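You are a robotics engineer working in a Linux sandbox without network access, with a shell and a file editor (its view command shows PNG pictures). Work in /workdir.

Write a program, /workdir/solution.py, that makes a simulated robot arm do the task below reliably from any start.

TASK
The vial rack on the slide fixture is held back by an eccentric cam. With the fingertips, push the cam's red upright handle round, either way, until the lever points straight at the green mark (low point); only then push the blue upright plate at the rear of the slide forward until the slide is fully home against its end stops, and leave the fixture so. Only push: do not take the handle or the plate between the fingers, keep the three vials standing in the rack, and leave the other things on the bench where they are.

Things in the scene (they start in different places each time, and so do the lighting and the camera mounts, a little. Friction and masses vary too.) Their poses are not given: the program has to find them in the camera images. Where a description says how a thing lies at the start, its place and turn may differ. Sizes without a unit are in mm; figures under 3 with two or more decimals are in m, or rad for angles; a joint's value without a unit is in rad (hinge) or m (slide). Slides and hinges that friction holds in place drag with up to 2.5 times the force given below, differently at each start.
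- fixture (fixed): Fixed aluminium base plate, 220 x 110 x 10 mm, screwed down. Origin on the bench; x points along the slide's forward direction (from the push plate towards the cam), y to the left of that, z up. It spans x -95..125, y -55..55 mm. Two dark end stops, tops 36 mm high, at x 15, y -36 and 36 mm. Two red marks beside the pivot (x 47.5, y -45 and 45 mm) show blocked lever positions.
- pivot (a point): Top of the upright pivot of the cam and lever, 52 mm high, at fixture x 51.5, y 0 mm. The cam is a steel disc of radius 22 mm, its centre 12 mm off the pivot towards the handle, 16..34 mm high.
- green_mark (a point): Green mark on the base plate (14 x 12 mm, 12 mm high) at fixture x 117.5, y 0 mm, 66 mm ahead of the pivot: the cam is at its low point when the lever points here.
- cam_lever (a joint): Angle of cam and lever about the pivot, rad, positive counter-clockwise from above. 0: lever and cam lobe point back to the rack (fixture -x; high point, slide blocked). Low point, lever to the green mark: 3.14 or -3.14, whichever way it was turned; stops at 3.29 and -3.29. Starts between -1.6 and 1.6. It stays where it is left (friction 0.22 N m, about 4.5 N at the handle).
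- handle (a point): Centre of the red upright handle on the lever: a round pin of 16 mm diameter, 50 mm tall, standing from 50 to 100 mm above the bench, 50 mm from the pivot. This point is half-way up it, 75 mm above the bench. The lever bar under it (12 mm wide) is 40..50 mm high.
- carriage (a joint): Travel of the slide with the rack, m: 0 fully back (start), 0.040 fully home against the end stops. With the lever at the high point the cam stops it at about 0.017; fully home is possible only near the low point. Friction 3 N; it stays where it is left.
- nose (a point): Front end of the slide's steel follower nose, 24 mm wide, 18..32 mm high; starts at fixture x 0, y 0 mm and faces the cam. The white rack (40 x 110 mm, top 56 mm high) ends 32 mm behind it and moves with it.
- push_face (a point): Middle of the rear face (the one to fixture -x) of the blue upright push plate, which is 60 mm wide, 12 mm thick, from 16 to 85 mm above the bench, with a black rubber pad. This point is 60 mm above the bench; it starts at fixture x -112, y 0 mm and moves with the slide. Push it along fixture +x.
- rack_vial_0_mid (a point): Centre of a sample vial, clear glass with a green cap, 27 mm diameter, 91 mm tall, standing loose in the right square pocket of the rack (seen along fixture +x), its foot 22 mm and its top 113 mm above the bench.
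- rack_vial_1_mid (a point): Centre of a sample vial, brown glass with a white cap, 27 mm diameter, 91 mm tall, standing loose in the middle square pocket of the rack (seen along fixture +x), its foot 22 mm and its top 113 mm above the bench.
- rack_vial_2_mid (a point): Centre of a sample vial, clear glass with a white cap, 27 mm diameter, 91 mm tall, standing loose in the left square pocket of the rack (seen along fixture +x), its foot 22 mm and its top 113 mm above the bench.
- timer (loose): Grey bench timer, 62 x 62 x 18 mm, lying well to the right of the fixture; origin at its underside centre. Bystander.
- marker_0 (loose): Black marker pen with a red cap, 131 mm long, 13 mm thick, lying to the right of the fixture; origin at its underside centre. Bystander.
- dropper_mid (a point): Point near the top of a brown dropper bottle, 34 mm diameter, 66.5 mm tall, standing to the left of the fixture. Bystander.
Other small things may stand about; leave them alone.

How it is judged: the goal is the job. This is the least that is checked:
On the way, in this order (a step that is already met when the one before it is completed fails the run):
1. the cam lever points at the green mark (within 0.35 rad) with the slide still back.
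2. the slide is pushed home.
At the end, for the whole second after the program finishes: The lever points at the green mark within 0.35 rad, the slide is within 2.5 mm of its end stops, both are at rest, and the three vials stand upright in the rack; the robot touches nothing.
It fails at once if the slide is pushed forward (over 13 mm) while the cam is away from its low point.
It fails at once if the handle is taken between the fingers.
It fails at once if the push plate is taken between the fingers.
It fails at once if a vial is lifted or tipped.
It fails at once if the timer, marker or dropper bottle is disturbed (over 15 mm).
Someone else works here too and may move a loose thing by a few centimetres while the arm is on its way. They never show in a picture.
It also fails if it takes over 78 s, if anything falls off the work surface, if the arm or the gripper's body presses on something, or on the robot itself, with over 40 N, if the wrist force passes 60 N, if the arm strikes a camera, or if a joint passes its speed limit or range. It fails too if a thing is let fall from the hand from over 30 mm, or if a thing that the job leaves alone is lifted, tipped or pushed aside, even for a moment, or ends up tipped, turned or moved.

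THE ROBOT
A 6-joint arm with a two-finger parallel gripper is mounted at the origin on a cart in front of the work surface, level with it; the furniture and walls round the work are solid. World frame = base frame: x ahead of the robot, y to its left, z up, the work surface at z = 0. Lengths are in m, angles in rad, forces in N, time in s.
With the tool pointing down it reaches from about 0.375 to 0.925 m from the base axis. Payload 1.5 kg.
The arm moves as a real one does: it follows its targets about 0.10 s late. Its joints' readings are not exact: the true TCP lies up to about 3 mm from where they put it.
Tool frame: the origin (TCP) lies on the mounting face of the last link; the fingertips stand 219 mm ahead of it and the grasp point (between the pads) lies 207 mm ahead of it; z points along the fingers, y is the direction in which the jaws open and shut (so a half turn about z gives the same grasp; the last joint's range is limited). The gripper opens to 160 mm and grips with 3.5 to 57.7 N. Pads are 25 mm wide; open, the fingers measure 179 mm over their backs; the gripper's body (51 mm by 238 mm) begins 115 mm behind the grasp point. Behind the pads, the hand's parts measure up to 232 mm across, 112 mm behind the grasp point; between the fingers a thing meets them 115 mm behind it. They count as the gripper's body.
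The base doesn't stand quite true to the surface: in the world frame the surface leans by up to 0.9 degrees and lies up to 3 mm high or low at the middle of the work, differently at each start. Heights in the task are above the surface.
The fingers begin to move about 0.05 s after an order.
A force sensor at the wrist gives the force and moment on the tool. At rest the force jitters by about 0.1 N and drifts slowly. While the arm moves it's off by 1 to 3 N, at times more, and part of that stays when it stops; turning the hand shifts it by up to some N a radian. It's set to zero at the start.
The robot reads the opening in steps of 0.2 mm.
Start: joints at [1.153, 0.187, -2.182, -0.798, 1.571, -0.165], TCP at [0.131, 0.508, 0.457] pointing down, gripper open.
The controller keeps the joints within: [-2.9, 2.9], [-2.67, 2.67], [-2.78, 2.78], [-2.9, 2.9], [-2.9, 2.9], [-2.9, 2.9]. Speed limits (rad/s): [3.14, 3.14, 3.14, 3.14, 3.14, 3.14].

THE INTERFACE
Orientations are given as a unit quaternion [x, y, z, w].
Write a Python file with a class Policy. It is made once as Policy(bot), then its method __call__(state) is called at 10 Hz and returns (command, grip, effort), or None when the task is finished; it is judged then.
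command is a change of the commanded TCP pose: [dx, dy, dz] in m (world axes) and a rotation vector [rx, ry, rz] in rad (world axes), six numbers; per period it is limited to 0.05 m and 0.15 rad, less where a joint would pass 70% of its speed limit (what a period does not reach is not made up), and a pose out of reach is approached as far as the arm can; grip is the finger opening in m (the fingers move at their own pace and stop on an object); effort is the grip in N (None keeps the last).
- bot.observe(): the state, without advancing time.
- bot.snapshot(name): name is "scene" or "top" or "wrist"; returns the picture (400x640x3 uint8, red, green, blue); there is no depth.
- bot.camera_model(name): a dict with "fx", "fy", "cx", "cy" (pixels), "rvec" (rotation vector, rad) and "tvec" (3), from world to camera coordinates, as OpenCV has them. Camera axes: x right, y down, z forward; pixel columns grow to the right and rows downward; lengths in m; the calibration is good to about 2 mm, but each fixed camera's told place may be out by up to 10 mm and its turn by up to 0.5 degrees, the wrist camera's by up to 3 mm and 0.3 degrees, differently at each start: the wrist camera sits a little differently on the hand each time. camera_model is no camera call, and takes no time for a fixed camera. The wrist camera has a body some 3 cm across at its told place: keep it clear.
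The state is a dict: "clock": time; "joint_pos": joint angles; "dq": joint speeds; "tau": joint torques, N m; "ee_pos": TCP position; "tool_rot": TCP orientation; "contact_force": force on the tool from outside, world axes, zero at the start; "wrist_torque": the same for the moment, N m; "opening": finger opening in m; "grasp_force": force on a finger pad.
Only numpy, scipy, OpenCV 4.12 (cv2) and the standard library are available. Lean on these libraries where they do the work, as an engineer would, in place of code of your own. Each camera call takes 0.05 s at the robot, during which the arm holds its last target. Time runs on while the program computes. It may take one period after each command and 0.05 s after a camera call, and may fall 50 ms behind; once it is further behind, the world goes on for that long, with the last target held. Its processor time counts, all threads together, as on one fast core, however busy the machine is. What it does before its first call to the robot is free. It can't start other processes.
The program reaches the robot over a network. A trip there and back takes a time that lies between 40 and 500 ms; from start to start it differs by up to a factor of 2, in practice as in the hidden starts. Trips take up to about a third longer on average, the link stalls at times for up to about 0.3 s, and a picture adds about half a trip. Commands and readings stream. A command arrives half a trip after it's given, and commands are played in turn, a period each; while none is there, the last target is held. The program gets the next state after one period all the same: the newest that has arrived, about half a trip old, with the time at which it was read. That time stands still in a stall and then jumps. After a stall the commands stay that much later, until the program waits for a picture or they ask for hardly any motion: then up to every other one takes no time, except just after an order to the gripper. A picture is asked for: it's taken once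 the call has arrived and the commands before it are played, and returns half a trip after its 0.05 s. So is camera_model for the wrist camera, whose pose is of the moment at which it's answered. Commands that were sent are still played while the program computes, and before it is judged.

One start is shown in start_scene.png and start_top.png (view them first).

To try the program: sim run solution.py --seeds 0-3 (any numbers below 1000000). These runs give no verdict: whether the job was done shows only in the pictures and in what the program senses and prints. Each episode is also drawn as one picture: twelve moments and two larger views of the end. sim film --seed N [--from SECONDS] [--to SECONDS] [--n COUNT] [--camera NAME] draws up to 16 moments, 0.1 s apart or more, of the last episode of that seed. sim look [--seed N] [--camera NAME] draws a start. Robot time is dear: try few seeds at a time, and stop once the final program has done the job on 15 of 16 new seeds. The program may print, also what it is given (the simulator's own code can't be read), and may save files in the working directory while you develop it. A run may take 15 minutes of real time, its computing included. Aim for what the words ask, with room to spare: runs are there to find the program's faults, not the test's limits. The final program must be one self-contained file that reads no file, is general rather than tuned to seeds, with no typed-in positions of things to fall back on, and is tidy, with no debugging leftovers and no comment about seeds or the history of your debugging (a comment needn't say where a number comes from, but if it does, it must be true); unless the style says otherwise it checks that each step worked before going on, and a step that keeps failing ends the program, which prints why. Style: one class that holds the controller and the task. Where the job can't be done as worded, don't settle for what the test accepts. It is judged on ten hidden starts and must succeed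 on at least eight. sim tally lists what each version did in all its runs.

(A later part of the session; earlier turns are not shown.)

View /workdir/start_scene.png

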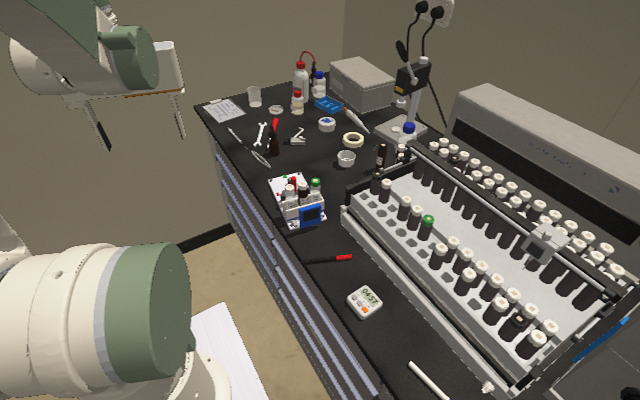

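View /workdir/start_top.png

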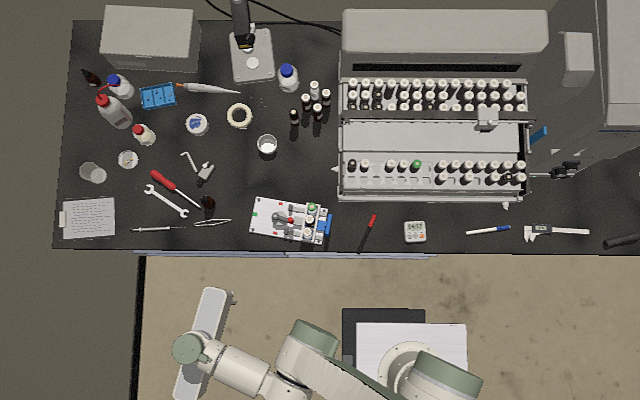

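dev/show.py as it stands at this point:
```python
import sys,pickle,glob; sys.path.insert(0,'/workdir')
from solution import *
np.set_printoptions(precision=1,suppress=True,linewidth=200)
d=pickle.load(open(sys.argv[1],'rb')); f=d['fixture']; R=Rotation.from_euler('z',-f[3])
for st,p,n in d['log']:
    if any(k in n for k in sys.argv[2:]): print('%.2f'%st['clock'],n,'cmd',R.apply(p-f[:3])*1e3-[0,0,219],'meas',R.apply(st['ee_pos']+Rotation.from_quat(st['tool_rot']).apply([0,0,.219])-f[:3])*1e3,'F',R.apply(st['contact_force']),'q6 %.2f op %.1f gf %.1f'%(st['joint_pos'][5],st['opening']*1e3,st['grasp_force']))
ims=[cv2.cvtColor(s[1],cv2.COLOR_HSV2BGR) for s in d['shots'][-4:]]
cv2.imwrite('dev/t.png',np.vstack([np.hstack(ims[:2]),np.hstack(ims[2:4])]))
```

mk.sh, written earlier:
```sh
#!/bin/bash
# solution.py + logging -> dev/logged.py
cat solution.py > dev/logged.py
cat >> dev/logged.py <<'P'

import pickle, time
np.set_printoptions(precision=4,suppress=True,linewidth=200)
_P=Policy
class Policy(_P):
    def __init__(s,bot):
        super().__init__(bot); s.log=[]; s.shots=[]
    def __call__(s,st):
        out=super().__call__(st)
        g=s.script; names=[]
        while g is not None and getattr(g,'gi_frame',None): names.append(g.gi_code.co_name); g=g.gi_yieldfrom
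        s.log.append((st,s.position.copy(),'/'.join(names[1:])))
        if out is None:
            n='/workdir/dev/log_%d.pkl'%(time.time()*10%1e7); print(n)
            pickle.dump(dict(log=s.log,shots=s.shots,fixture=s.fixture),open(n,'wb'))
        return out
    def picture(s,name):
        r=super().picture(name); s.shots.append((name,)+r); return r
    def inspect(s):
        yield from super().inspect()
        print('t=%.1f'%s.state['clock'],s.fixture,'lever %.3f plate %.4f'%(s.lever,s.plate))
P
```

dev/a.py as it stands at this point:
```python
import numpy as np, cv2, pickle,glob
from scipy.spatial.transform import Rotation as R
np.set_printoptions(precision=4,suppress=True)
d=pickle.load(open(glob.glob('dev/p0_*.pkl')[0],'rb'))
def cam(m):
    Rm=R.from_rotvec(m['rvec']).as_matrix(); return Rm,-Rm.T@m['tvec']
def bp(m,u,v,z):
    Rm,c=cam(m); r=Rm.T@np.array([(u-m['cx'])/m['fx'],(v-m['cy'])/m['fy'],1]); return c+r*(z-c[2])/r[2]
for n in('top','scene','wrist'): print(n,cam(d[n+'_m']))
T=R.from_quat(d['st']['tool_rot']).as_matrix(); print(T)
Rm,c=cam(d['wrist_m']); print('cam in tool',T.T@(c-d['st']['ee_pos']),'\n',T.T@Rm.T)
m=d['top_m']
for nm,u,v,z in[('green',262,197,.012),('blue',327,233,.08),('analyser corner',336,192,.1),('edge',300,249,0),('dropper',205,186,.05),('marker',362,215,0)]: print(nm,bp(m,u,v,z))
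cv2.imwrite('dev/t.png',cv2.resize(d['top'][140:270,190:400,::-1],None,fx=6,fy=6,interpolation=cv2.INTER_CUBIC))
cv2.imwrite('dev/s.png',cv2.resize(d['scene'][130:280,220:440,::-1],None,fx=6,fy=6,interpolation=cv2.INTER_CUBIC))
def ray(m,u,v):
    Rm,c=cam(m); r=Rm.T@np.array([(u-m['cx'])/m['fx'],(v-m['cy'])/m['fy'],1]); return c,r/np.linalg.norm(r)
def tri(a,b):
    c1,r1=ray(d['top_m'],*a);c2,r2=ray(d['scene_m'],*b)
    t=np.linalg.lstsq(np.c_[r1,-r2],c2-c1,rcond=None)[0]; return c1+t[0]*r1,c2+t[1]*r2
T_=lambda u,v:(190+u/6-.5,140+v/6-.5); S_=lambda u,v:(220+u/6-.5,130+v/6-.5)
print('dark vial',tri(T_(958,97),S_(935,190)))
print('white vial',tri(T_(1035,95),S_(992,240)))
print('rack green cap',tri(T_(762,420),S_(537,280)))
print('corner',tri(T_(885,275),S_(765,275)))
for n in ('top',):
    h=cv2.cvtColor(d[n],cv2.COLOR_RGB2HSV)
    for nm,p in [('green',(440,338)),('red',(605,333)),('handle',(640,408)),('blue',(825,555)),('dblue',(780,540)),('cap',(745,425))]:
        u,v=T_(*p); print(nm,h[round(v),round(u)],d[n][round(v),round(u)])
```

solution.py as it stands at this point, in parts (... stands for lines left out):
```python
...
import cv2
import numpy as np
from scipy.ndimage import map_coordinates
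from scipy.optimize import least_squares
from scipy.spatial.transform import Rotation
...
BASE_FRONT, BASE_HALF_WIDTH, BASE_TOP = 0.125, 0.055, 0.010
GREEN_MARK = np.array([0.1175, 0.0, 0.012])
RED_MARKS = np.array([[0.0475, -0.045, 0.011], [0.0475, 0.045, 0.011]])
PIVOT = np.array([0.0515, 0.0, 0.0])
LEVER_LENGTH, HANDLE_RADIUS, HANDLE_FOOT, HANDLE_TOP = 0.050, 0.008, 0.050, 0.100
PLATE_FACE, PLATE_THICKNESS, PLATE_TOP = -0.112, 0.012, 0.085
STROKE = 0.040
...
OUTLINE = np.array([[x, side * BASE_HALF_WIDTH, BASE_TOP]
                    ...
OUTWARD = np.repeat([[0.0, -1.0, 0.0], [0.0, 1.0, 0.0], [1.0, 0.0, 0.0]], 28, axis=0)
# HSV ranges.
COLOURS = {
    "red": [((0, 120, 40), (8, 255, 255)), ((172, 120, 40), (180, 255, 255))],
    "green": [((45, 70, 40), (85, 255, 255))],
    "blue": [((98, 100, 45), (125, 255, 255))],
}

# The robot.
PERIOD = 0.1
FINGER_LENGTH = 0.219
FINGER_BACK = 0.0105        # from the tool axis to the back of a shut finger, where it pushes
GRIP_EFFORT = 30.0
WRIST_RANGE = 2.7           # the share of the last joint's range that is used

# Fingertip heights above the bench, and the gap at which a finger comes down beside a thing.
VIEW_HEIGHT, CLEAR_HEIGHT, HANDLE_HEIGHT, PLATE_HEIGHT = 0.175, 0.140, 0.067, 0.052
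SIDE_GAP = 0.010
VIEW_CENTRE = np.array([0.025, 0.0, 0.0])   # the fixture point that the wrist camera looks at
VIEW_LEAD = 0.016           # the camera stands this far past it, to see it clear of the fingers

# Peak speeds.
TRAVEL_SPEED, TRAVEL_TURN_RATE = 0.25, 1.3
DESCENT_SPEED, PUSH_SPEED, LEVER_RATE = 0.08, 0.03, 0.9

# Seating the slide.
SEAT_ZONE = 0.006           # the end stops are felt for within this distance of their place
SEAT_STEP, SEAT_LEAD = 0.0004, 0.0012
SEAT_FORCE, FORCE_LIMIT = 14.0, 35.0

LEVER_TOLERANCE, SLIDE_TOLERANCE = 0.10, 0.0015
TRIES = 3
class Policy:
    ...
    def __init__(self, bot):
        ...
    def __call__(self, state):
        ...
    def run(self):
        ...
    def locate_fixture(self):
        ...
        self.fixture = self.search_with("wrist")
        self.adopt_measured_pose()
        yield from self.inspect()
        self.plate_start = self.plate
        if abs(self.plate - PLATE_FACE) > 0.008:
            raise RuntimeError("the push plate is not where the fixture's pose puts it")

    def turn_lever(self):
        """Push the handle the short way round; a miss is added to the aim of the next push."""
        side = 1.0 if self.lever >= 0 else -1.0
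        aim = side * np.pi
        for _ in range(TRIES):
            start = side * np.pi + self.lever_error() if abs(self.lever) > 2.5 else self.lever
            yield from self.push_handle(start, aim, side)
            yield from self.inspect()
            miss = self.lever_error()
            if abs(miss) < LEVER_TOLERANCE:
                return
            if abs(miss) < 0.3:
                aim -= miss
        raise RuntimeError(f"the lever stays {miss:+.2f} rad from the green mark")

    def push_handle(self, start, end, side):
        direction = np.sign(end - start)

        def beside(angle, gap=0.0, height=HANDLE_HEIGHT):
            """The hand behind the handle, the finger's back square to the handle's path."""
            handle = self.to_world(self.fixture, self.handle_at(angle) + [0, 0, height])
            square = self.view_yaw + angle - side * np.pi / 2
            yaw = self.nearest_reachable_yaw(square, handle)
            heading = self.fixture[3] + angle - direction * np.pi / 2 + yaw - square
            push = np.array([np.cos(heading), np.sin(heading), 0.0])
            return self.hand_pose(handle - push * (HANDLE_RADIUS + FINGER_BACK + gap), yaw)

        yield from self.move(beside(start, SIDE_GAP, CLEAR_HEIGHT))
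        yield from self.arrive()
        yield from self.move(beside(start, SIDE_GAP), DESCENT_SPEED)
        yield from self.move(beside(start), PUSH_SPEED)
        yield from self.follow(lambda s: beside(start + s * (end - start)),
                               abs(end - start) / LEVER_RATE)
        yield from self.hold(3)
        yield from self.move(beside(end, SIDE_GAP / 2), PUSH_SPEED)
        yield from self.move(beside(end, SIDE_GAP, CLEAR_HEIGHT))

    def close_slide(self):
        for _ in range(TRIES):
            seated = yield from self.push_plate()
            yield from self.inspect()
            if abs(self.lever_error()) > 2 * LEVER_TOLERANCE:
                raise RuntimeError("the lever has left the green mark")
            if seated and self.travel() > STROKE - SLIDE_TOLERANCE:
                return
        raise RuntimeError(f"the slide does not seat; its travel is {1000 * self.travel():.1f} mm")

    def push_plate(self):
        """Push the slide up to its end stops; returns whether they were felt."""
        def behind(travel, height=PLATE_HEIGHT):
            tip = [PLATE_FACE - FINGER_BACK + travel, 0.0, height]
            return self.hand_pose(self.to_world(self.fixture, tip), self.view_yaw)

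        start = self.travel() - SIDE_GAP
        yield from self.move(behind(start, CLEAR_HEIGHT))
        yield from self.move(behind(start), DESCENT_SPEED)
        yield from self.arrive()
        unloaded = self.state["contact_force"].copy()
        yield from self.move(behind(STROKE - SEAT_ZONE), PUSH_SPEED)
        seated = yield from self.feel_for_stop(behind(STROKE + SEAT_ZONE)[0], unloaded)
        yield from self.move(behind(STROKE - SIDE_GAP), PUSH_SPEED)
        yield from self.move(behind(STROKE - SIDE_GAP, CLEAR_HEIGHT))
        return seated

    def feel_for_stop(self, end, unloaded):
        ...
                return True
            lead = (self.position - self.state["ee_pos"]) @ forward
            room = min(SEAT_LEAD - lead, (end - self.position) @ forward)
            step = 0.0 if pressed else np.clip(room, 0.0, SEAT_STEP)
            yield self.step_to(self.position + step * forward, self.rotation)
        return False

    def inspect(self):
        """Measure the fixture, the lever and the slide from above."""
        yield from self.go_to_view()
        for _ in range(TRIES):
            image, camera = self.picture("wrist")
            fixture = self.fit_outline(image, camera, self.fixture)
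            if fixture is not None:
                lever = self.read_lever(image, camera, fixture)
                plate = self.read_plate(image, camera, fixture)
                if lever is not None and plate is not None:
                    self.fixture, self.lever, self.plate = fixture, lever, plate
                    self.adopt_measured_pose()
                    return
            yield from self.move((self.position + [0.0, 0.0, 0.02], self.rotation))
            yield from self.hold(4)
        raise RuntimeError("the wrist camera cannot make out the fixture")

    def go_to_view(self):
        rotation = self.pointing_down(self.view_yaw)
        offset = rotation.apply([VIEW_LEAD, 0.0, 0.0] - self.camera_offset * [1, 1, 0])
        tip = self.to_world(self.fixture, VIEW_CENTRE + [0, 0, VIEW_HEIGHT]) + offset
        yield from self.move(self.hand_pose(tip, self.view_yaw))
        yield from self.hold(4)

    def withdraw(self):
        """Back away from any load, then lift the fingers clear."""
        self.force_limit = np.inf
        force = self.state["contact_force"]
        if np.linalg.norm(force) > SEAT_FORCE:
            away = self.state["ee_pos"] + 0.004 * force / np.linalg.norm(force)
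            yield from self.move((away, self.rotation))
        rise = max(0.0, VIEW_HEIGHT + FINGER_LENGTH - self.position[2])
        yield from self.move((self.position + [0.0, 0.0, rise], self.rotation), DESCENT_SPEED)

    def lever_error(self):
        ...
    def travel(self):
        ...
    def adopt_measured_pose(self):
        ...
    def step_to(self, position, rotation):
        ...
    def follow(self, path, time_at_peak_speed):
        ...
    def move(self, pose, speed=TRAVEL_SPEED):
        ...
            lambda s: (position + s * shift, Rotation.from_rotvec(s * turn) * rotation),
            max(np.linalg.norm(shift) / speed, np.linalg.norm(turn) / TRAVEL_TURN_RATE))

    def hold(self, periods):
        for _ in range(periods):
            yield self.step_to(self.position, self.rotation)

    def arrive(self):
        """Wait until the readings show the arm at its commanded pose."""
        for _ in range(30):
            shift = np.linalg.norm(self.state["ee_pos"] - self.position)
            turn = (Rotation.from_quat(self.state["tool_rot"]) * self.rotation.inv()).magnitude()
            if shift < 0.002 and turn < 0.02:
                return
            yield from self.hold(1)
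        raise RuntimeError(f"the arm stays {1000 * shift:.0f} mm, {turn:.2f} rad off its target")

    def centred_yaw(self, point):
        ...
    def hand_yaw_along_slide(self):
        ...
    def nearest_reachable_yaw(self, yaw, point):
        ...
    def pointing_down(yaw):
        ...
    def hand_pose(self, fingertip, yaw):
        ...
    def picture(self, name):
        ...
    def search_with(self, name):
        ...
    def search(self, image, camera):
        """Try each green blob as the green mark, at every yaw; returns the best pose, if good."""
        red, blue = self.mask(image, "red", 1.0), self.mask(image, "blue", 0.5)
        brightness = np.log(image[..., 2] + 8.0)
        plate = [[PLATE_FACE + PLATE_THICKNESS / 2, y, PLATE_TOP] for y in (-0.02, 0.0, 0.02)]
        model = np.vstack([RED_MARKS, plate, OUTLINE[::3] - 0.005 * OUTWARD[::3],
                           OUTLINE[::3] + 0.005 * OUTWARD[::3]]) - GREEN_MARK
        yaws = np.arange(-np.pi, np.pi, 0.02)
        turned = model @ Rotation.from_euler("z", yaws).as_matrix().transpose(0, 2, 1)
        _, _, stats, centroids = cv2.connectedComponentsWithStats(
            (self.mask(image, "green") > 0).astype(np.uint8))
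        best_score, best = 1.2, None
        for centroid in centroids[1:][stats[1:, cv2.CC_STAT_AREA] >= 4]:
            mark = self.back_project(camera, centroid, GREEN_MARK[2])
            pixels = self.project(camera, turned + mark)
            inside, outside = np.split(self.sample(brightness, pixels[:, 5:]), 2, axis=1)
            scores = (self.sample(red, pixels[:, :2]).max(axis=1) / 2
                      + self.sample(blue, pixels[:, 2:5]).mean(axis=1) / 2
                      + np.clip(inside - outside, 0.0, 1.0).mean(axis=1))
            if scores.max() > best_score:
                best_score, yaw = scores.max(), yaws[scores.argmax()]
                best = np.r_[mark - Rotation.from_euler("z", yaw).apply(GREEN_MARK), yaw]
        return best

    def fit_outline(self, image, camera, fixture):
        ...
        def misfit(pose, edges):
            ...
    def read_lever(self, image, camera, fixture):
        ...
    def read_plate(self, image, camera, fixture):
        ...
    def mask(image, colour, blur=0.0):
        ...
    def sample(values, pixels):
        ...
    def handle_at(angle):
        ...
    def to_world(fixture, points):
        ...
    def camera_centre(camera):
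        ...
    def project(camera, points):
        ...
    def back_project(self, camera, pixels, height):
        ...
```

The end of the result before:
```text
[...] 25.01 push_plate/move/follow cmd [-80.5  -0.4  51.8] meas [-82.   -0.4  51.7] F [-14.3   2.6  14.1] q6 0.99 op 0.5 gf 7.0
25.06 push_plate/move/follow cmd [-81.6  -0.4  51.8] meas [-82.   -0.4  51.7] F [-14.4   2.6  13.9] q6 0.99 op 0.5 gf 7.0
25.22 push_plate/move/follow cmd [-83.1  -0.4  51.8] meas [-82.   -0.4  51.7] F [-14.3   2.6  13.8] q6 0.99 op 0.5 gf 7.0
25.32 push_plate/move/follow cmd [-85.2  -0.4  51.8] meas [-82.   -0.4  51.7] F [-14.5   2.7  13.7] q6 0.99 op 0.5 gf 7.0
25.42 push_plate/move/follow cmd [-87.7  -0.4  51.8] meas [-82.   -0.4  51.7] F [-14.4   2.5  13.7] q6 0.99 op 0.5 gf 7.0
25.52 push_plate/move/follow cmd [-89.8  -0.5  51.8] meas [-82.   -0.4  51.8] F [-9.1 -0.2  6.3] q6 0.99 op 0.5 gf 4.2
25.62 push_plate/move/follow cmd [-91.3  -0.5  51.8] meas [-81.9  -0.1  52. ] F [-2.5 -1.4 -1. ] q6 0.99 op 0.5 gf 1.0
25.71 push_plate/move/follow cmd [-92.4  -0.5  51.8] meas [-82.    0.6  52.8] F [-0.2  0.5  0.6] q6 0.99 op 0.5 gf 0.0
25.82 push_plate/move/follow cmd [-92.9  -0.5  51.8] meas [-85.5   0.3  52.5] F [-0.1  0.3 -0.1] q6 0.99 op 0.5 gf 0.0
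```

```bash
cd /workdir; python3 - <<'E'
s=open('solution.py').read()
def rep(a,b):
    global s
    assert s.count(a)==1,a
    s=s.replace(a,b)
def between(a,b,new):
    global s
    i=s.index(a); j=s.index(b,i); s=s[:i]+new+s[j:]
between("DESCENT_SPEED, PUSH","class Policy",'''LIFT_SPEED, PUSH_SPEED, LEVER_RATE = 0.09, 0.03, 0.8

# Seating the slide.
SEAT_ZONE = 0.006           # the end stops are felt for within this distance of their place
SEAT_STEP = 0.0015
SEAT_FORCE = 13.0           # well above the slide's friction
FORCE_LIMIT = 45.0

# The lever is corrected to within LEVER_FINE while there is time; LEVER_LIMIT must always hold.
LEVER_FINE, LEVER_LIMIT, FINE_DEADLINE = 0.06, 0.2, 36.0
SLIDE_TOLERANCE = 0.0015
TRIES = 3


''')
between("    def turn_lever","    def push_handle",'''    def turn_lever(self):
        """Push the handle the short way round; a small miss corrects the next push's aim."""
        side = 1.0 if self.lever >= 0 else -1.0
        start, aim = self.lever, side * np.pi
        for _ in range(TRIES):
            yield from self.push_handle(start, aim, side)
            yield from self.inspect()
            miss = self.lever_error()
            if abs(miss) < (LEVER_FINE if self.state["clock"] < FINE_DEADLINE else LEVER_LIMIT):
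                return
            start = side * (np.pi / 2 + (side * self.lever + np.pi / 2) % (2 * np.pi) - np.pi)
            if abs(miss) < LEVER_LIMIT:
                start, aim = start - miss + (aim - side * np.pi) * 0, aim - miss
        if abs(miss) > LEVER_LIMIT:
            raise RuntimeError(f"the lever stays {miss:+.2f} rad from the green mark")

''')
rep('''            start = side * (np.pi / 2 + (side * self.lever + np.pi / 2) % (2 * np.pi) - np.pi)
            if abs(miss) < LEVER_LIMIT:
                start, aim = start - miss + (aim - side * np.pi) * 0, aim - miss
''','''            if abs(miss) < LEVER_LIMIT:
                start, aim = aim, aim - miss
            else:
                start, aim = self.lever, side * np.pi
''')
between("        yield from self.move(beside(start, SIDE_GAP, CLEAR","    def close_slide",'''        yield from self.move(beside(start, SIDE_GAP, CLEAR_HEIGHT))
        yield from self.arrive()
        yield from self.move(beside(start, SIDE_GAP), LIFT_SPEED)
        yield from self.move(beside(start), PUSH_SPEED)
        yield from self.follow(lambda s: beside(start + s * (end - start)),
                               abs(end - start) / LEVER_RATE)
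        yield from self.make_up_yield((beside(end)[0] - beside(end, SIDE_GAP)[0]) / SIDE_GAP)
        yield from self.move(beside(end, SIDE_GAP), PUSH_SPEED)
        yield from self.move(beside(end, SIDE_GAP, CLEAR_HEIGHT), LIFT_SPEED)

''')
rep("2 * LEVER_TOLERANCE","LEVER_LIMIT")
between("        start = self.travel() - SIDE_GAP","    def inspect",'''        forward = np.array([np.cos(self.fixture[3]), np.sin(self.fixture[3]), 0.0])
        start = self.travel() - SIDE_GAP
        yield from self.move(behind(start, CLEAR_HEIGHT))
        yield from self.arrive()
        yield from self.move(behind(start), LIFT_SPEED)
        yield from self.settle()
        unloaded = self.state["contact_force"]
        yield from self.move(behind(STROKE - SEAT_ZONE), PUSH_SPEED)
        yield from self.make_up_yield(forward)
        seated = yield from self.feel_for_stops(forward, unloaded)
        yield from self.move(behind(STROKE - SIDE_GAP), PUSH_SPEED)
        yield from self.move(behind(STROKE - SIDE_GAP, CLEAR_HEIGHT), LIFT_SPEED)
        return seated

    def feel_for_stops(self, forward, unloaded):
        """Advance in small steps, each felt before the next, so link delay adds no force."""
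        for _ in range(round(3.5 * SEAT_ZONE / SEAT_STEP)):
            if (unloaded - self.state["contact_force"]) @ forward > SEAT_FORCE:
                return True
            yield self.step_to(self.position + SEAT_STEP * forward, self.rotation)
            yield from self.settle()
        return False

''')
rep("self.rotation), DESCENT_SPEED)","self.rotation), LIFT_SPEED)")
rep('''            yield from self.hold(4)
        raise''','''            yield from self.hold(5)
        raise''')
rep('''        yield from self.hold(4)

    def withdraw''','''        yield from self.hold(5)

    def withdraw''')
rep('''    def arrive(self):''','''    def settle(self):
        """Let the arm come to rest and fetch a state read after that."""
        yield from self.hold(4)
        self.bot.camera_model("wrist")      # answered only when all commands have been played
        self.state = self.bot.observe()

    def make_up_yield(self, forward):
        """The arm gives way under load: push on by as much as the fingertip has stayed behind."""
        yield from self.settle()
        finger = [0.0, 0.0, FINGER_LENGTH]
        tip = self.state["ee_pos"] + Rotation.from_quat(self.state["tool_rot"]).apply(finger)
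        lag = np.clip((self.position + self.rotation.apply(finger) - tip) @ forward, 0.0, 0.012)
        yield from self.move((self.position + lag * forward, self.rotation), PUSH_SPEED)
        yield from self.settle()

    def arrive(self):''')
s=s.replace("make_up_yield","make_up_lag")
open('solution.py','w').write(s)
E
for s in $(seq 100 139); do sim look --seed $s --camera top; done | awk '{print $2}' > dev/looks.txt
cat > dev/off2.py <<'E'
import sys,pickle,glob,time,re; sys.path.insert(0,'/workdir')
src=open('solution.py').read().replace("            if scores.max() > best_score:","            SC.append(scores.max())\n            if scores.max() > best_score:")
SC=[]; exec(src)
np.set_printoptions(precision=3,suppress=True,linewidth=200)
p=Policy(None); m=pickle.load(open(glob.glob('dev/p0_*.pkl')[0],'rb'))['top_m']; T=[]
for n in open('dev/looks.txt').read().split():
    im=cv2.imread(n); SC.clear(); f=p.search(cv2.cvtColor(im,cv2.COLOR_BGR2HSV),m); print(n[-8:],f,np.sort(SC)[::-1][:3])
    if f is not None:
        for q in p.project(m,p.to_world(f,OUTLINE[::4])): im[int(q[1]+.5),int(q[0]+.5)]=(255,0,255)
    T.append(im[140:270,170:400])
cv2.imwrite('dev/t.png',np.vstack([np.hstack(T[i:i+5]) for i in range(0,40,5)]))
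E
python3 dev/off2.py
```

View /workdir/dev/t.png

```text
ok_6.png [0.481 0.391 0.    0.938] [1.562 0.421 0.197]
ok_7.png [0.469 0.359 0.    1.238] [1.8   0.401 0.245]
ok_8.png [0.446 0.342 0.    1.118] [1.782 0.304 0.243]
ok_9.png [0.461 0.385 0.    1.398] [1.704 0.695 0.26 ]
k_10.png [0.482 0.362 0.    1.018] [1.531 0.679 0.233]
k_11.png [0.505 0.369 0.    1.298] [1.73  0.396 0.28 ]
k_12.png [0.478 0.373 0.    1.178] [1.599 0.463 0.24 ]
k_13.png [0.45  0.354 0.    1.318] [1.78  0.442 0.261]
k_14.png [0.463 0.31  0.    1.078] [1.748 0.424 0.268]
k_15.png [0.444 0.365 0.    1.098] [1.575 0.48  0.245]
k_16.png [0.446 0.371 0.    1.158] [1.801 0.487 0.265]
k_17.png [0.449 0.357 0.    1.298] [1.694 0.482 0.222]
k_18.png [0.42  0.362 0.    0.918] [1.945 0.324 0.311]
k_19.png [0.514 0.376 0.    1.238] [1.733 0.436 0.259]
k_20.png [0.446 0.299 0.    1.298] [1.743 0.347 0.246]
k_21.png [0.447 0.346 0.    1.378] [1.647 0.355 0.271]
k_22.png [0.466 0.406 0.    1.418] [1.646 0.343 0.185]
k_23.png [0.477 0.324 0.    1.118] [1.762 0.447 0.232]
k_24.png [0.456 0.333 0.    1.038] [1.783 0.45  0.256]
k_25.png [0.471 0.396 0.    1.058] [1.711 0.382 0.261]
k_26.png [0.507 0.408 0.    1.298] [1.63  0.418 0.261]
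k_27.png [0.488 0.401 0.    1.238] [1.758 0.37  0.226]
k_28.png [0.486 0.368 0.    1.078] [1.538 0.709 0.229]
k_29.png [0.496 0.351 0.    1.018] [1.672 0.511 0.267]
k_30.png [0.482 0.351 0.    1.338] [1.724 0.374 0.262]
k_31.png [0.526 0.361 0.    1.338] [1.72  0.37  0.248]
k_32.png [0.453 0.366 0.    1.478] [1.629 0.332 0.269]
k_33.png [0.454 0.366 0.    1.438] [1.755 0.369 0.249]
k_34.png [0.501 0.391 0.    1.178] [1.843 0.533 0.232]
k_35.png [0.488 0.388 0.    1.398] [1.534 0.541 0.267]
k_36.png [0.495 0.395 0.    1.178] [1.619 0.459 0.269]
k_37.png [0.47  0.373 0.    1.418] [1.75  0.407 0.265]
k_38.png [0.463 0.378 0.    1.378] [1.726 0.73  0.261]
k_39.png [0.445 0.343 0.    1.258] [1.76  0.374 0.242]
k_40.png [0.429 0.341 0.    1.358] [1.665 0.435 0.263]
k_41.png [0.472 0.342 0.    1.438] [1.825 0.346 0.228]
k_42.png [0.507 0.38  0.    1.198] [1.763 0.563 0.305]
k_43.png [0.529 0.35  0.    1.298] [1.656 0.642 0.285]
k_44.png [0.473 0.378 0.    1.438] [1.587 0.598 0.198]
k_45.png [0.465 0.352 0.    0.938] [1.695 0.448 0.251]
```

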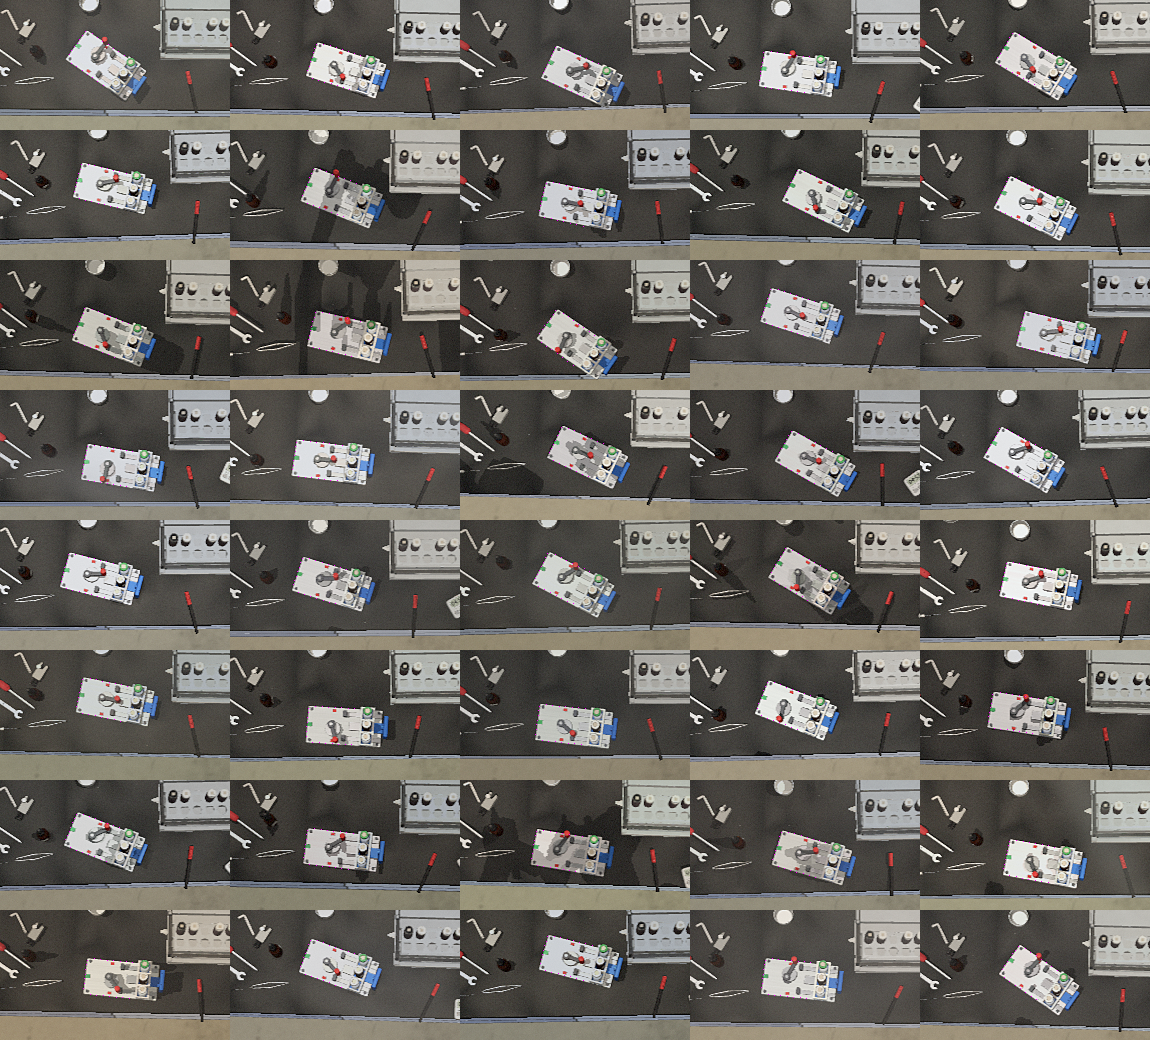

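```bash
cd /workdir; python3 - <<'E'
s=open('solution.py').read()
def rep(a,b):
    global s
    assert s.count(a)==1,a
    s=s.replace(a,b)
rep('''            if abs(miss) < LEVER_LIMIT:
                start, aim = aim, aim - miss
            else:
                start, aim = self.lever, side * np.pi
''','''            if abs(miss) < LEVER_LIMIT:
                aim -= miss
''')
rep('''        start, aim = self.lever, side * np.pi
        for _ in range(TRIES):
''','''        aim = side * np.pi
        for _ in range(TRIES):
            start = np.unwrap([side * np.pi / 2, self.lever])[1]
''')
rep("best_score, best = 1.2, None","best_score, best = MATCH_SCORE, None")
rep('''}

# The robot.''','''}
MATCH_SCORE = 1.1           # of 2: red marks 0.5, blue plate 0.5, bright outline 1

# The robot.''')
open('solution.py','w').write(s)
E
bash dev/mk.sh; sim run dev/logged.py --seeds 106,112,126,131 2>&1 | tail -50
```

```text
seed 106: ran (32.51 s)
  peaks (forces smoothed over 0.04 s; joint_speed as a share of its limit): {'wrist_N': 25.98, 'joint_speed': 0.4}
  printed:
    t=4.2 [ 0.4815  0.3438 -0.0008  1.201 ] lever 1.468 plate -0.1119
    t=16.4 [ 0.4813  0.3441 -0.0022  1.1998] lever -3.132 plate -0.1128
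    t=31.2 [ 0.4815  0.3438 -0.0003  1.2003] lever -3.132 plate -0.0721
    done: lever +0.010 rad from the mark, slide travel 39.8 mm
    /workdir/dev/log_2248100.pkl
seed 112: ran (32.79 s)
  peaks (forces smoothed over 0.04 s; joint_speed as a share of its limit): {'wrist_N': 21.78, 'joint_speed': 0.38}
  printed:
    t=4.2 [ 0.4328  0.3685 -0.0066  0.961 ] lever -1.362 plate -0.1121
    t=16.2 [ 0.4328  0.3685 -0.0068  0.9613] lever -3.132 plate -0.1122
    t=31.5 [ 0.4333  0.3689 -0.0064  0.9614] lever -3.132 plate -0.0722
    done: lever +0.010 rad from the mark, slide travel 39.9 mm
    /workdir/dev/log_2248058.pkl
seed 126: ran (33.2 s)
  peaks (forces smoothed over 0.04 s; joint_speed as a share of its limit): {'wrist_N': 17.78, 'joint_speed': 0.4}
  printed:
    t=4.0 [ 0.4387  0.3379 -0.0059  1.487 ] lever -1.232 plate -0.1123
    t=16.2 [ 0.4386  0.3377 -0.0062  1.4871] lever -3.112 plate -0.1122
    t=31.9 [ 0.4388  0.3381 -0.006   1.4874] lever -3.112 plate -0.0717
    done: lever +0.030 rad from the mark, slide travel 40.6 mm
    /workdir/dev/log_2248072.pkl
seed 131: ran (33.03 s)
  peaks (forces smoothed over 0.04 s; joint_speed as a share of its limit): {'wrist_N': 21.81, 'joint_speed': 0.39}
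  printed:
    t=3.9 [ 0.4522  0.3745 -0.0063  1.4776] lever 0.628 plate -0.1128
    t=17.1 [ 0.4521  0.3746 -0.0066  1.4778] lever 3.128 plate -0.1129
    t=31.7 [ 0.4522  0.3747 -0.0064  1.4773] lever 3.128 plate -0.0726
    done: lever -0.013 rad from the mark, slide travel 40.2 mm
    /workdir/dev/log_2248072.pkl
seed 106 drawn, picture: /workdir/pics/film_8_106.png
seed 112 drawn, picture: /workdir/pics/film_8_112.png
seed 126 drawn, picture: /workdir/pics/film_8_126.png
seed 131 drawn, picture: /workdir/pics/film_8_131.png
4 run
```

View /workdir/pics/film_8_126.png

```bash
cd /workdir; python3 dev/show.py dev/log_2248072.pkl push_ | sed 's/turn_lever.//;s/close_slide.//' | awk 'NR%3==0'; python3 dev/show.py dev/log_2248100.pkl feel | awk 'NR%3==0'; sim film --seed 131 --from 6 --to 15 --n 12 --camera wrist
```

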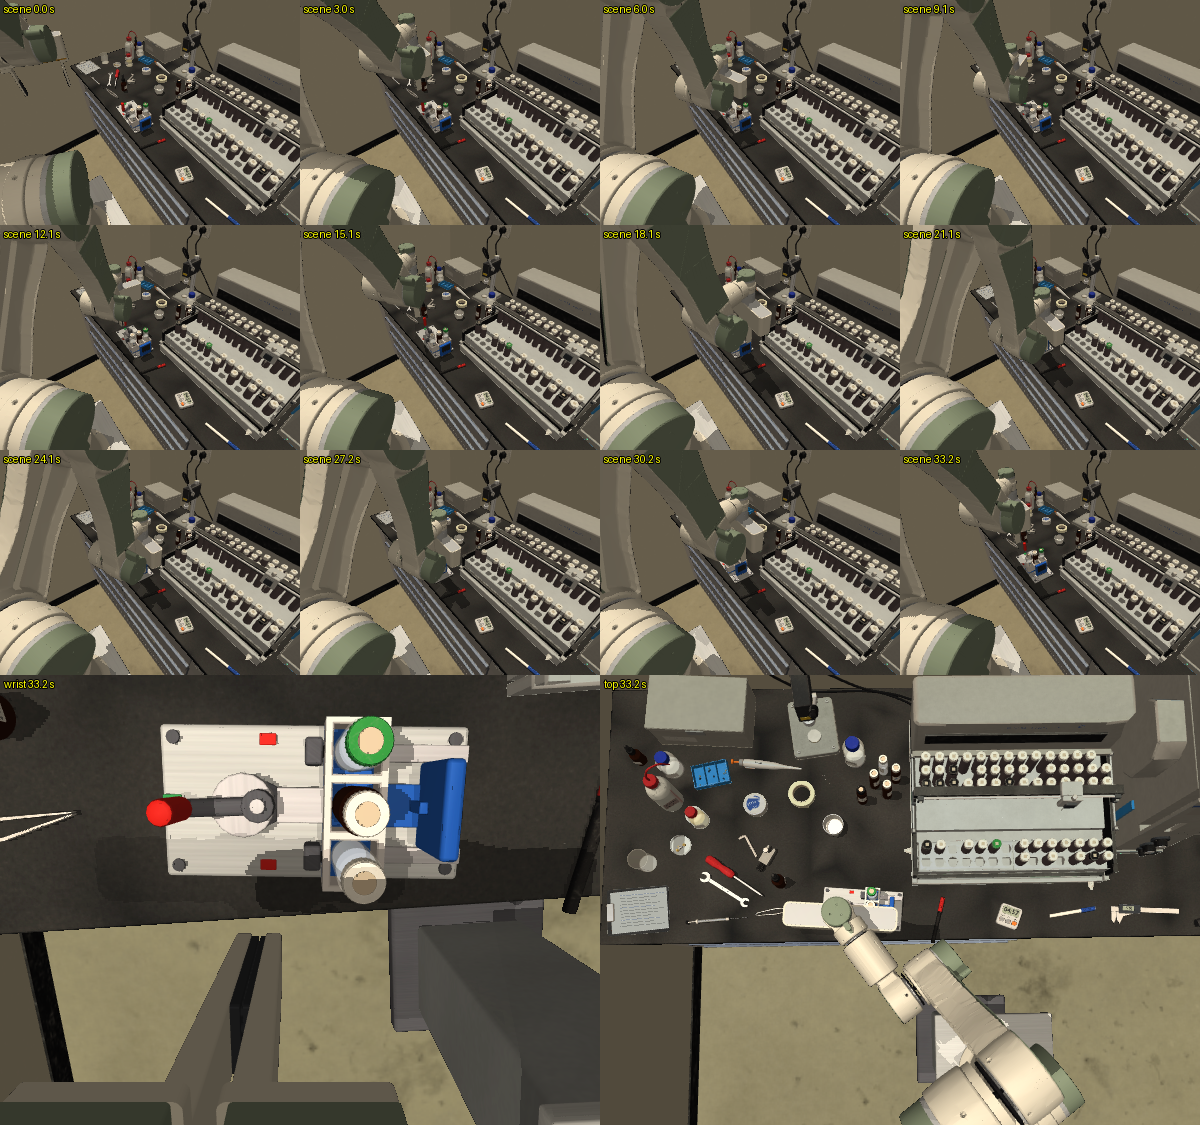

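```text
4.22 push_handle/move/follow cmd [ 28.8  49.8 165.8] meas [ 41.5  56.8 181.2] F [ 0.1 -0.1  0.5] q6 0.69 op 0.5 gf 0.0
4.53 push_handle/move/follow cmd [  9.9  39.  142.7] meas [ 30.2  50.1 166.6] F [0.7 0.4 1.3] q6 0.54 op 0.5 gf 0.0
4.83 push_handle/arrive/hold cmd [  7.8  37.8 140.1] meas [ 10.8  40.  142.8] F [-0.7  0.3 -0.6] q6 0.32 op 0.5 gf 0.0
5.13 push_handle/move/follow cmd [  7.8  37.8 130.4] meas [  8.2  38.  139.8] F [-0.4  0.6 -0.2] q6 0.29 op 0.5 gf 0.0
5.42 push_handle/move/follow cmd [  7.8  37.8 107.7] meas [  8.1  37.6 131.7] F [-0.2  0.5  1.2] q6 0.29 op 0.5 gf 0.0
5.72 push_handle/move/follow cmd [ 7.8 37.8 83.3] meas [  7.7  37.9 108. ] F [ 0.5  1.  -0.3] q6 0.29 op 0.5 gf 0.0
6.03 push_handle/move/follow cmd [ 7.8 37.8 68.7] meas [ 7.8 37.7 84.1] F [-0.  -0.1 -1.3] q6 0.29 op 0.5 gf 0.0
6.33 push_handle/move/follow cmd [ 9.2 38.3 67.1] meas [ 7.5 38.2 71.3] F [ 0.3  1.  -0.8] q6 0.29 op 0.5 gf 0.0
6.63 push_handle/move/follow cmd [14.4 40.1 67.1] meas [ 7.7 38.  67. ] F [-0.5  0.8 -0.1] q6 0.29 op 0.5 gf 0.0
6.93 push_handle/move/follow cmd [17.2 41.1 67.1] meas [10.6 38.3 67.5] F [-0.2 -0.2 -0. ] q6 0.29 op 0.5 gf 0.0
7.23 push_handle/follow cmd [21.3 44.2 67.1] meas [15.9 40.7 67.1] F [-0.4  0.4 -0.2] q6 0.30 op 0.5 gf 0.0
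7.53 push_handle/follow cmd [31.8 49.7 67.1] meas [17.3 41.4 67. ] F [-2.4  0.5  0.5] q6 0.33 op 0.5 gf 1.0
7.83 push_handle/follow cmd [44.1 52.9 67.1] meas [21.2 44.8 66.9] F [-10.7   2.1   9.5] q6 0.49 op 0.5 gf 4.4
8.13 push_handle/follow cmd [56.8 53.1 67.1] meas [33.9 51.3 66.7] F [-9.8  4.8  9.2] q6 0.75 op 0.5 gf 4.4
8.43 push_handle/follow cmd [69.2 50.3 67.1] meas [47.2 54.3 66.5] F [-5.6  5.8  9.1] q6 1.01 op 0.5 gf 4.3
8.72 push_handle/follow cmd [80.5 44.7 67.1] meas [60.1 54.2 66.4] F [-5.8  7.2  9. ] q6 1.26 op 0.5 gf 4.2
9.03 push_handle/follow cmd [90.2 36.5 67.1] meas [72.8 51.2 66.2] F [-2.5  8.   7. ] q6 1.51 op 0.5 gf 4.1
9.32 push_handle/follow cmd [97.8 26.3 67.1] meas [84.3 45.3 66.1] F [-2.6  9.1  7.1] q6 1.75 op 0.5 gf 4.0
9.63 push_handle/follow cmd [101.   19.4  67.1] meas [94.4 36.9 66. ] F [-1.5  8.5  7.1] q6 2.00 op 0.5 gf 4.0
9.93 push_handle/make_up_lag/settle/hold cmd [101.3  18.6  67.1] meas [101.3  27.8  65.9] F [0.4 6.3 5.6] q6 2.21 op 0.5 gf 3.8
10.22 push_handle/make_up_lag/move/follow cmd [101.3  18.2  67.1] meas [103.6  23.6  65.9] F [0.7 7.  4.2] q6 2.30 op 0.5 gf 3.7
10.64 push_handle/make_up_lag/move/follow cmd [101.3  14.8  67.1] meas [103.7  23.3  65.9] F [0.9 7.4 4.7] q6 2.30 op 0.5 gf 3.8
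10.94 push_handle/make_up_lag/settle/hold cmd [101.3  13.6  67.1] meas [104.4  20.6  65.9] F [2.  8.5 3.6] q6 2.30 op 0.5 gf 3.9
11.24 push_handle/make_up_lag/settle/hold cmd [101.3  13.6  67.1] meas [104.7  19.4  65.9] F [2.8 8.2 3.7] q6 2.30 op 0.5 gf 3.9
11.68 push_handle/move/follow cmd [101.3  17.2  67.1] meas [104.7  19.4  65.9] F [2.9 8.3 3.4] q6 2.30 op 0.5 gf 3.8
11.98 push_handle/move/follow cmd [101.3  25.   67.1] meas [102.4  19.5  65.3] F [1.8 2.  0.5] q6 2.30 op 0.5 gf 0.9
12.29 push_handle/move/follow cmd [101.3  28.6  67.1] meas [101.   24.9  66.6] F [-0.   0.7 -0. ] q6 2.31 op 0.5 gf 0.0
12.59 push_handle/move/follow cmd [101.3  28.6  76.8] meas [101.2  28.6  67. ] F [-0.2  0.3 -0.5] q6 2.31 op 0.5 gf 0.0
12.88 push_handle/move/follow cmd [101.3  28.6  99.5] meas [101.2  28.6  76.2] F [ 0.2 -0.4  0.1] q6 2.31 op 0.5 gf 0.0
13.18 push_handle/move/follow cmd [101.3  28.6 123.9] meas [101.2  28.6  98.9] F [1.  0.2 0.4] q6 2.31 op 0.5 gf 0.0
13.49 push_handle/move/follow cmd [101.3  28.6 138.5] meas [101.3  28.7 123.6] F [-0.6  0.3  0.1] q6 2.31 op 0.5 gf 0.0
16.35 push_plate/move/follow cmd [ 28.6  53.9 172.5] meas [ 41.7  58.3 175.1] F [-0.3  0.4 -0.1] q6 0.70 op 0.5 gf 0.0
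16.66 push_plate/move/follow cmd [-23.8  36.5 161.9] meas [ 28.   54.1 171.6] F [-0.5  1.1  0.8] q6 0.67 op 0.5 gf 0.0
16.96 push_plate/move/follow cmd [-89.2  14.8 148.7] meas [-23.2  36.5 162. ] F [-0.8 -0.1  0.3] q6 0.57 op 0.5 gf 0.0
17.26 push_plate/move/follow cmd [-128.5    1.7  140.7] meas [-88.4  14.3 149.8] F [-0.6  0.9 -0. ] q6 0.44 op 0.5 gf 0.0
17.56 push_plate/arrive/hold cmd [-132.8    0.3  139.9] meas [-128.5    1.2  141.4] F [-0.7 -0.3 -0.5] q6 0.35 op 0.5 gf 0.0
17.86 push_plate/move/follow cmd [-132.8    0.3  129.3] meas [-132.7   -0.3  140.2] F [-0.2  0.4  0.3] q6 0.34 op 0.5 gf 0.0
18.16 push_plate/move/follow cmd [-132.8    0.3  104.7] meas [-132.8   -0.1  129.5] F [0.4 0.2 0.5] q6 0.34 op 0.5 gf 0.0
18.45 push_plate/move/follow cmd [-132.8    0.3   78.3] meas [-132.9    0.1  105.2] F [-1.3 -0.6  0.2] q6 0.34 op 0.5 gf 0.0
18.75 push_plate/move/follow cmd [-132.8    0.3   57.1] meas [-132.8   -0.2   78.6] F [ 0.9 -0.3 -0.6] q6 0.34 op 0.5 gf 0.0
19.06 push_plate/settle/hold cmd [-132.8    0.3   51.9] meas [-132.9    0.2   56.7] F [-0.7  0.7 -0.8] q6 0.34 op 0.5 gf 0.0
19.34 push_plate/settle/hold cmd [-132.8    0.3   51.9] meas [-132.8    0.    51.9] F [-0.6 -0.1 -0. ] q6 0.34 op 0.5 gf 0.0
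19.78 push_plate/move/follow cmd [-129.3    0.3   51.9] meas [-132.8    0.1   52. ] F [-0.9  0.6  0.2] q6 0.34 op 0.5 gf 0.0
20.08 push_plate/move/follow cmd [-121.1    0.3   51.9] meas [-129.3    0.6   51.7] F [-0.3  0.  -0.3] q6 0.35 op 0.5 gf 0.0
20.38 push_plate/move/follow cmd [-112.4    0.3   51.9] meas [-121.     0.5   51.5] F [-0.7  0.1  0.3] q6 0.36 op 0.5 gf 0.0
20.68 push_plate/move/follow cmd [-103.6    0.3   51.9] meas [-115.2    0.3   51.4] F [-7.7  3.4  5.1] q6 0.38 op 0.5 gf 3.8
20.98 push_plate/move/follow cmd [-94.8   0.3  51.9] meas [-107.     0.3   51.3] F [-8.1  2.7  5. ] q6 0.39 op 0.5 gf 3.8
21.28 push_plate/move/follow cmd [-89.5   0.3  51.9] meas [-98.4   0.4  51.2] F [-8.1  2.3  3.6] q6 0.41 op 0.5 gf 3.8
21.58 push_plate/make_up_lag/settle/hold cmd [-88.9   0.3  51.9] meas [-92.9   0.4  51.2] F [-7.4  1.7  2.6] q6 0.42 op 0.5 gf 3.7
21.88 push_plate/make_up_lag/move/follow cmd [-88.7   0.3  51.9] meas [-92.1   0.4  51.2] F [-7.   1.7  2.6] q6 0.42 op 0.5 gf 3.7
22.31 push_plate/make_up_lag/move/follow cmd [-86.6   0.3  51.9] meas [-91.9   0.4  51.1] F [-7.2  1.8  2.7] q6 0.42 op 0.5 gf 3.7
22.62 push_plate/make_up_lag/settle/hold cmd [-85.8   0.3  51.9] meas [-89.9   0.4  51.1] F [-7.8  1.5  2.1] q6 0.43 op 0.5 gf 3.7
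22.92 push_plate/make_up_lag/settle/hold cmd [-85.8   0.3  51.9] meas [-89.1   0.4  51.1] F [-7.7  1.6  1.9] q6 0.43 op 0.5 gf 3.7
23.33 push_plate/feel_for_stops/settle/hold cmd [-84.3   0.3  51.9] meas [-88.9   0.4  51.1] F [-8.4  1.4  2.7] q6 0.43 op 0.5 gf 3.8
23.63 push_plate/feel_for_stops cmd [-82.8   0.3  51.9] meas [-87.6   0.4  51.1] F [-7.4  1.3  1.8] q6 0.43 op 0.5 gf 3.7
24.13 push_plate/feel_for_stops/settle/hold cmd [-82.8   0.3  51.9] meas [-86.3   0.4  51.1] F [-7.   0.9  1.1] q6 0.43 op 0.5 gf 3.6
24.54 push_plate/feel_for_stops/settle/hold cmd [-81.3   0.3  51.9] meas [-86.2   0.4  51.1] F [-7.5  0.9  1.2] q6 0.43 op 0.5 gf 3.7
24.84 push_plate/feel_for_stops/settle/hold cmd [-81.3   0.3  51.9] meas [-84.7   0.4  51.1] F [-7.7  0.6  1.2] q6 0.44 op 0.5 gf 3.7
25.26 push_plate/feel_for_stops/settle/hold cmd [-79.8   0.3  51.9] meas [-84.6   0.4  51.1] F [-8.2  0.6  1.6] q6 0.44 op 0.5 gf 3.8
25.56 push_plate/feel_for_stops cmd [-78.3   0.3  51.9] meas [-83.3   0.4  51.1] F [-7.6  0.8  0.4] q6 0.44 op 0.5 gf 3.6
25.97 push_plate/feel_for_stops/settle/hold cmd [-78.3   0.3  51.9] meas [-82.1   0.4  51.1] F [-7.   0.7 -0.6] q6 0.44 op 0.5 gf 3.6
26.39 push_plate/feel_for_stops/settle/hold cmd [-76.8   0.3  51.9] meas [-81.9   0.4  51.1] F [-7.4  0.7 -0.2] q6 0.44 op 0.5 gf 3.6
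26.69 push_plate/feel_for_stops/settle/hold cmd [-76.8   0.3  51.9] meas [-81.2   0.4  51. ] F [-9.9  2.1  2.7] q6 0.45 op 0.5 gf 4.9
27.11 push_plate/feel_for_stops/settle/hold cmd [-75.3   0.3  51.9] meas [-81.2   0.4  51. ] F [-10.5   2.7   4.2] q6 0.45 op 0.5 gf 5.2
27.41 push_plate/move/follow cmd [-75.9   0.3  51.9] meas [-81.3   0.3  51. ] F [-14.5   5.2   9. ] q6 0.45 op 0.5 gf 7.4
27.82 push_plate/move/follow cmd [-81.2   0.3  51.9] meas [-81.3   0.3  51. ] F [-14.4   5.    8.8] q6 0.45 op 0.5 gf 7.4
28.12 push_plate/move/follow cmd [-89.4   0.3  51.9] meas [-81.    0.7  51.5] F [-1.7 -0.7 -1.4] q6 0.44 op 0.5 gf 0.7
28.43 push_plate/move/follow cmd [-92.9   0.3  51.9] meas [-88.8   0.5  51.7] F [-0.4  1.   0.6] q6 0.42 op 0.5 gf 0.0
28.73 push_plate/move/follow cmd [-92.9   0.3  62.4] meas [-92.9   0.4  51.7] F [ 0.1  0.4 -0.2] q6 0.42 op 0.5 gf 0.0
29.02 push_plate/move/follow cmd [-92.9   0.3  87.1] meas [-93.    0.3  61.8] F [-0.   0.1 -1.1] q6 0.42 op 0.5 gf 0.0
29.32 push_plate/move/follow cmd [-92.9   0.3 113.5] meas [-93.3   0.9  86.2] F [-0.6 -0.1 -0.5] q6 0.42 op 0.5 gf 0.0
29.62 push_plate/move/follow cmd [-92.9   0.3 134.6] meas [-93.5   1.4 113.3] F [-0.9  0.5 -1. ] q6 0.42 op 0.5 gf 0.0
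23.38 close_slide/push_plate/feel_for_stops/settle/hold cmd [-84.8   0.4  50.1] meas [-88.2   0.2  49.6] F [-7.9  2.1  8.6] q6 0.74 op 0.5 gf 3.9
23.68 close_slide/push_plate/feel_for_stops cmd [-83.3   0.4  50.1] meas [-86.9   0.2  49.7] F [-7.8  1.9  7.6] q6 0.74 op 0.5 gf 3.7
24.07 close_slide/push_plate/feel_for_stops/settle/hold cmd [-83.3   0.4  50.1] meas [-85.6   0.2  49.7] F [-7.5  2.1  7.3] q6 0.74 op 0.5 gf 3.7
24.50 close_slide/push_plate/feel_for_stops/settle/hold cmd [-81.8   0.4  50.1] meas [-85.4   0.2  49.7] F [-8.2  1.9  7.7] q6 0.74 op 0.5 gf 3.7
24.81 close_slide/push_plate/feel_for_stops/settle/hold cmd [-81.8   0.4  50.1] meas [-84.    0.1  49.6] F [-7.8  1.7  7.1] q6 0.74 op 0.5 gf 3.7
25.21 close_slide/push_plate/feel_for_stops/settle/hold cmd [-80.3   0.4  50.1] meas [-83.9   0.1  49.6] F [-8.1  1.8  8.3] q6 0.74 op 0.5 gf 3.9
25.50 close_slide/push_plate/feel_for_stops cmd [-78.8   0.4  50.1] meas [-82.5   0.1  49.6] F [-8.2  1.4  7.2] q6 0.74 op 0.5 gf 3.8
25.92 close_slide/push_plate/feel_for_stops/settle/hold cmd [-78.8   0.4  50.1] meas [-82.6   0.   49.4] F [-13.1   4.   12.5] q6 0.75 op 0.5 gf 6.6
26.32 close_slide/push_plate/feel_for_stops/settle/hold cmd [-77.3   0.4  50.1] meas [-82.6  -0.   49.4] F [-13.6   4.2  12.7] q6 0.75 op 0.5 gf 6.7
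26.62 close_slide/push_plate/feel_for_stops/settle/hold cmd [-77.3   0.4  50.1] meas [-82.7  -0.2  49.2] F [-18.8   6.3  17.8] q6 0.75 op 0.5 gf 9.5
picture: /workdir/pics/part_0_131.png
```

View /workdir/pics/part_0_131.png

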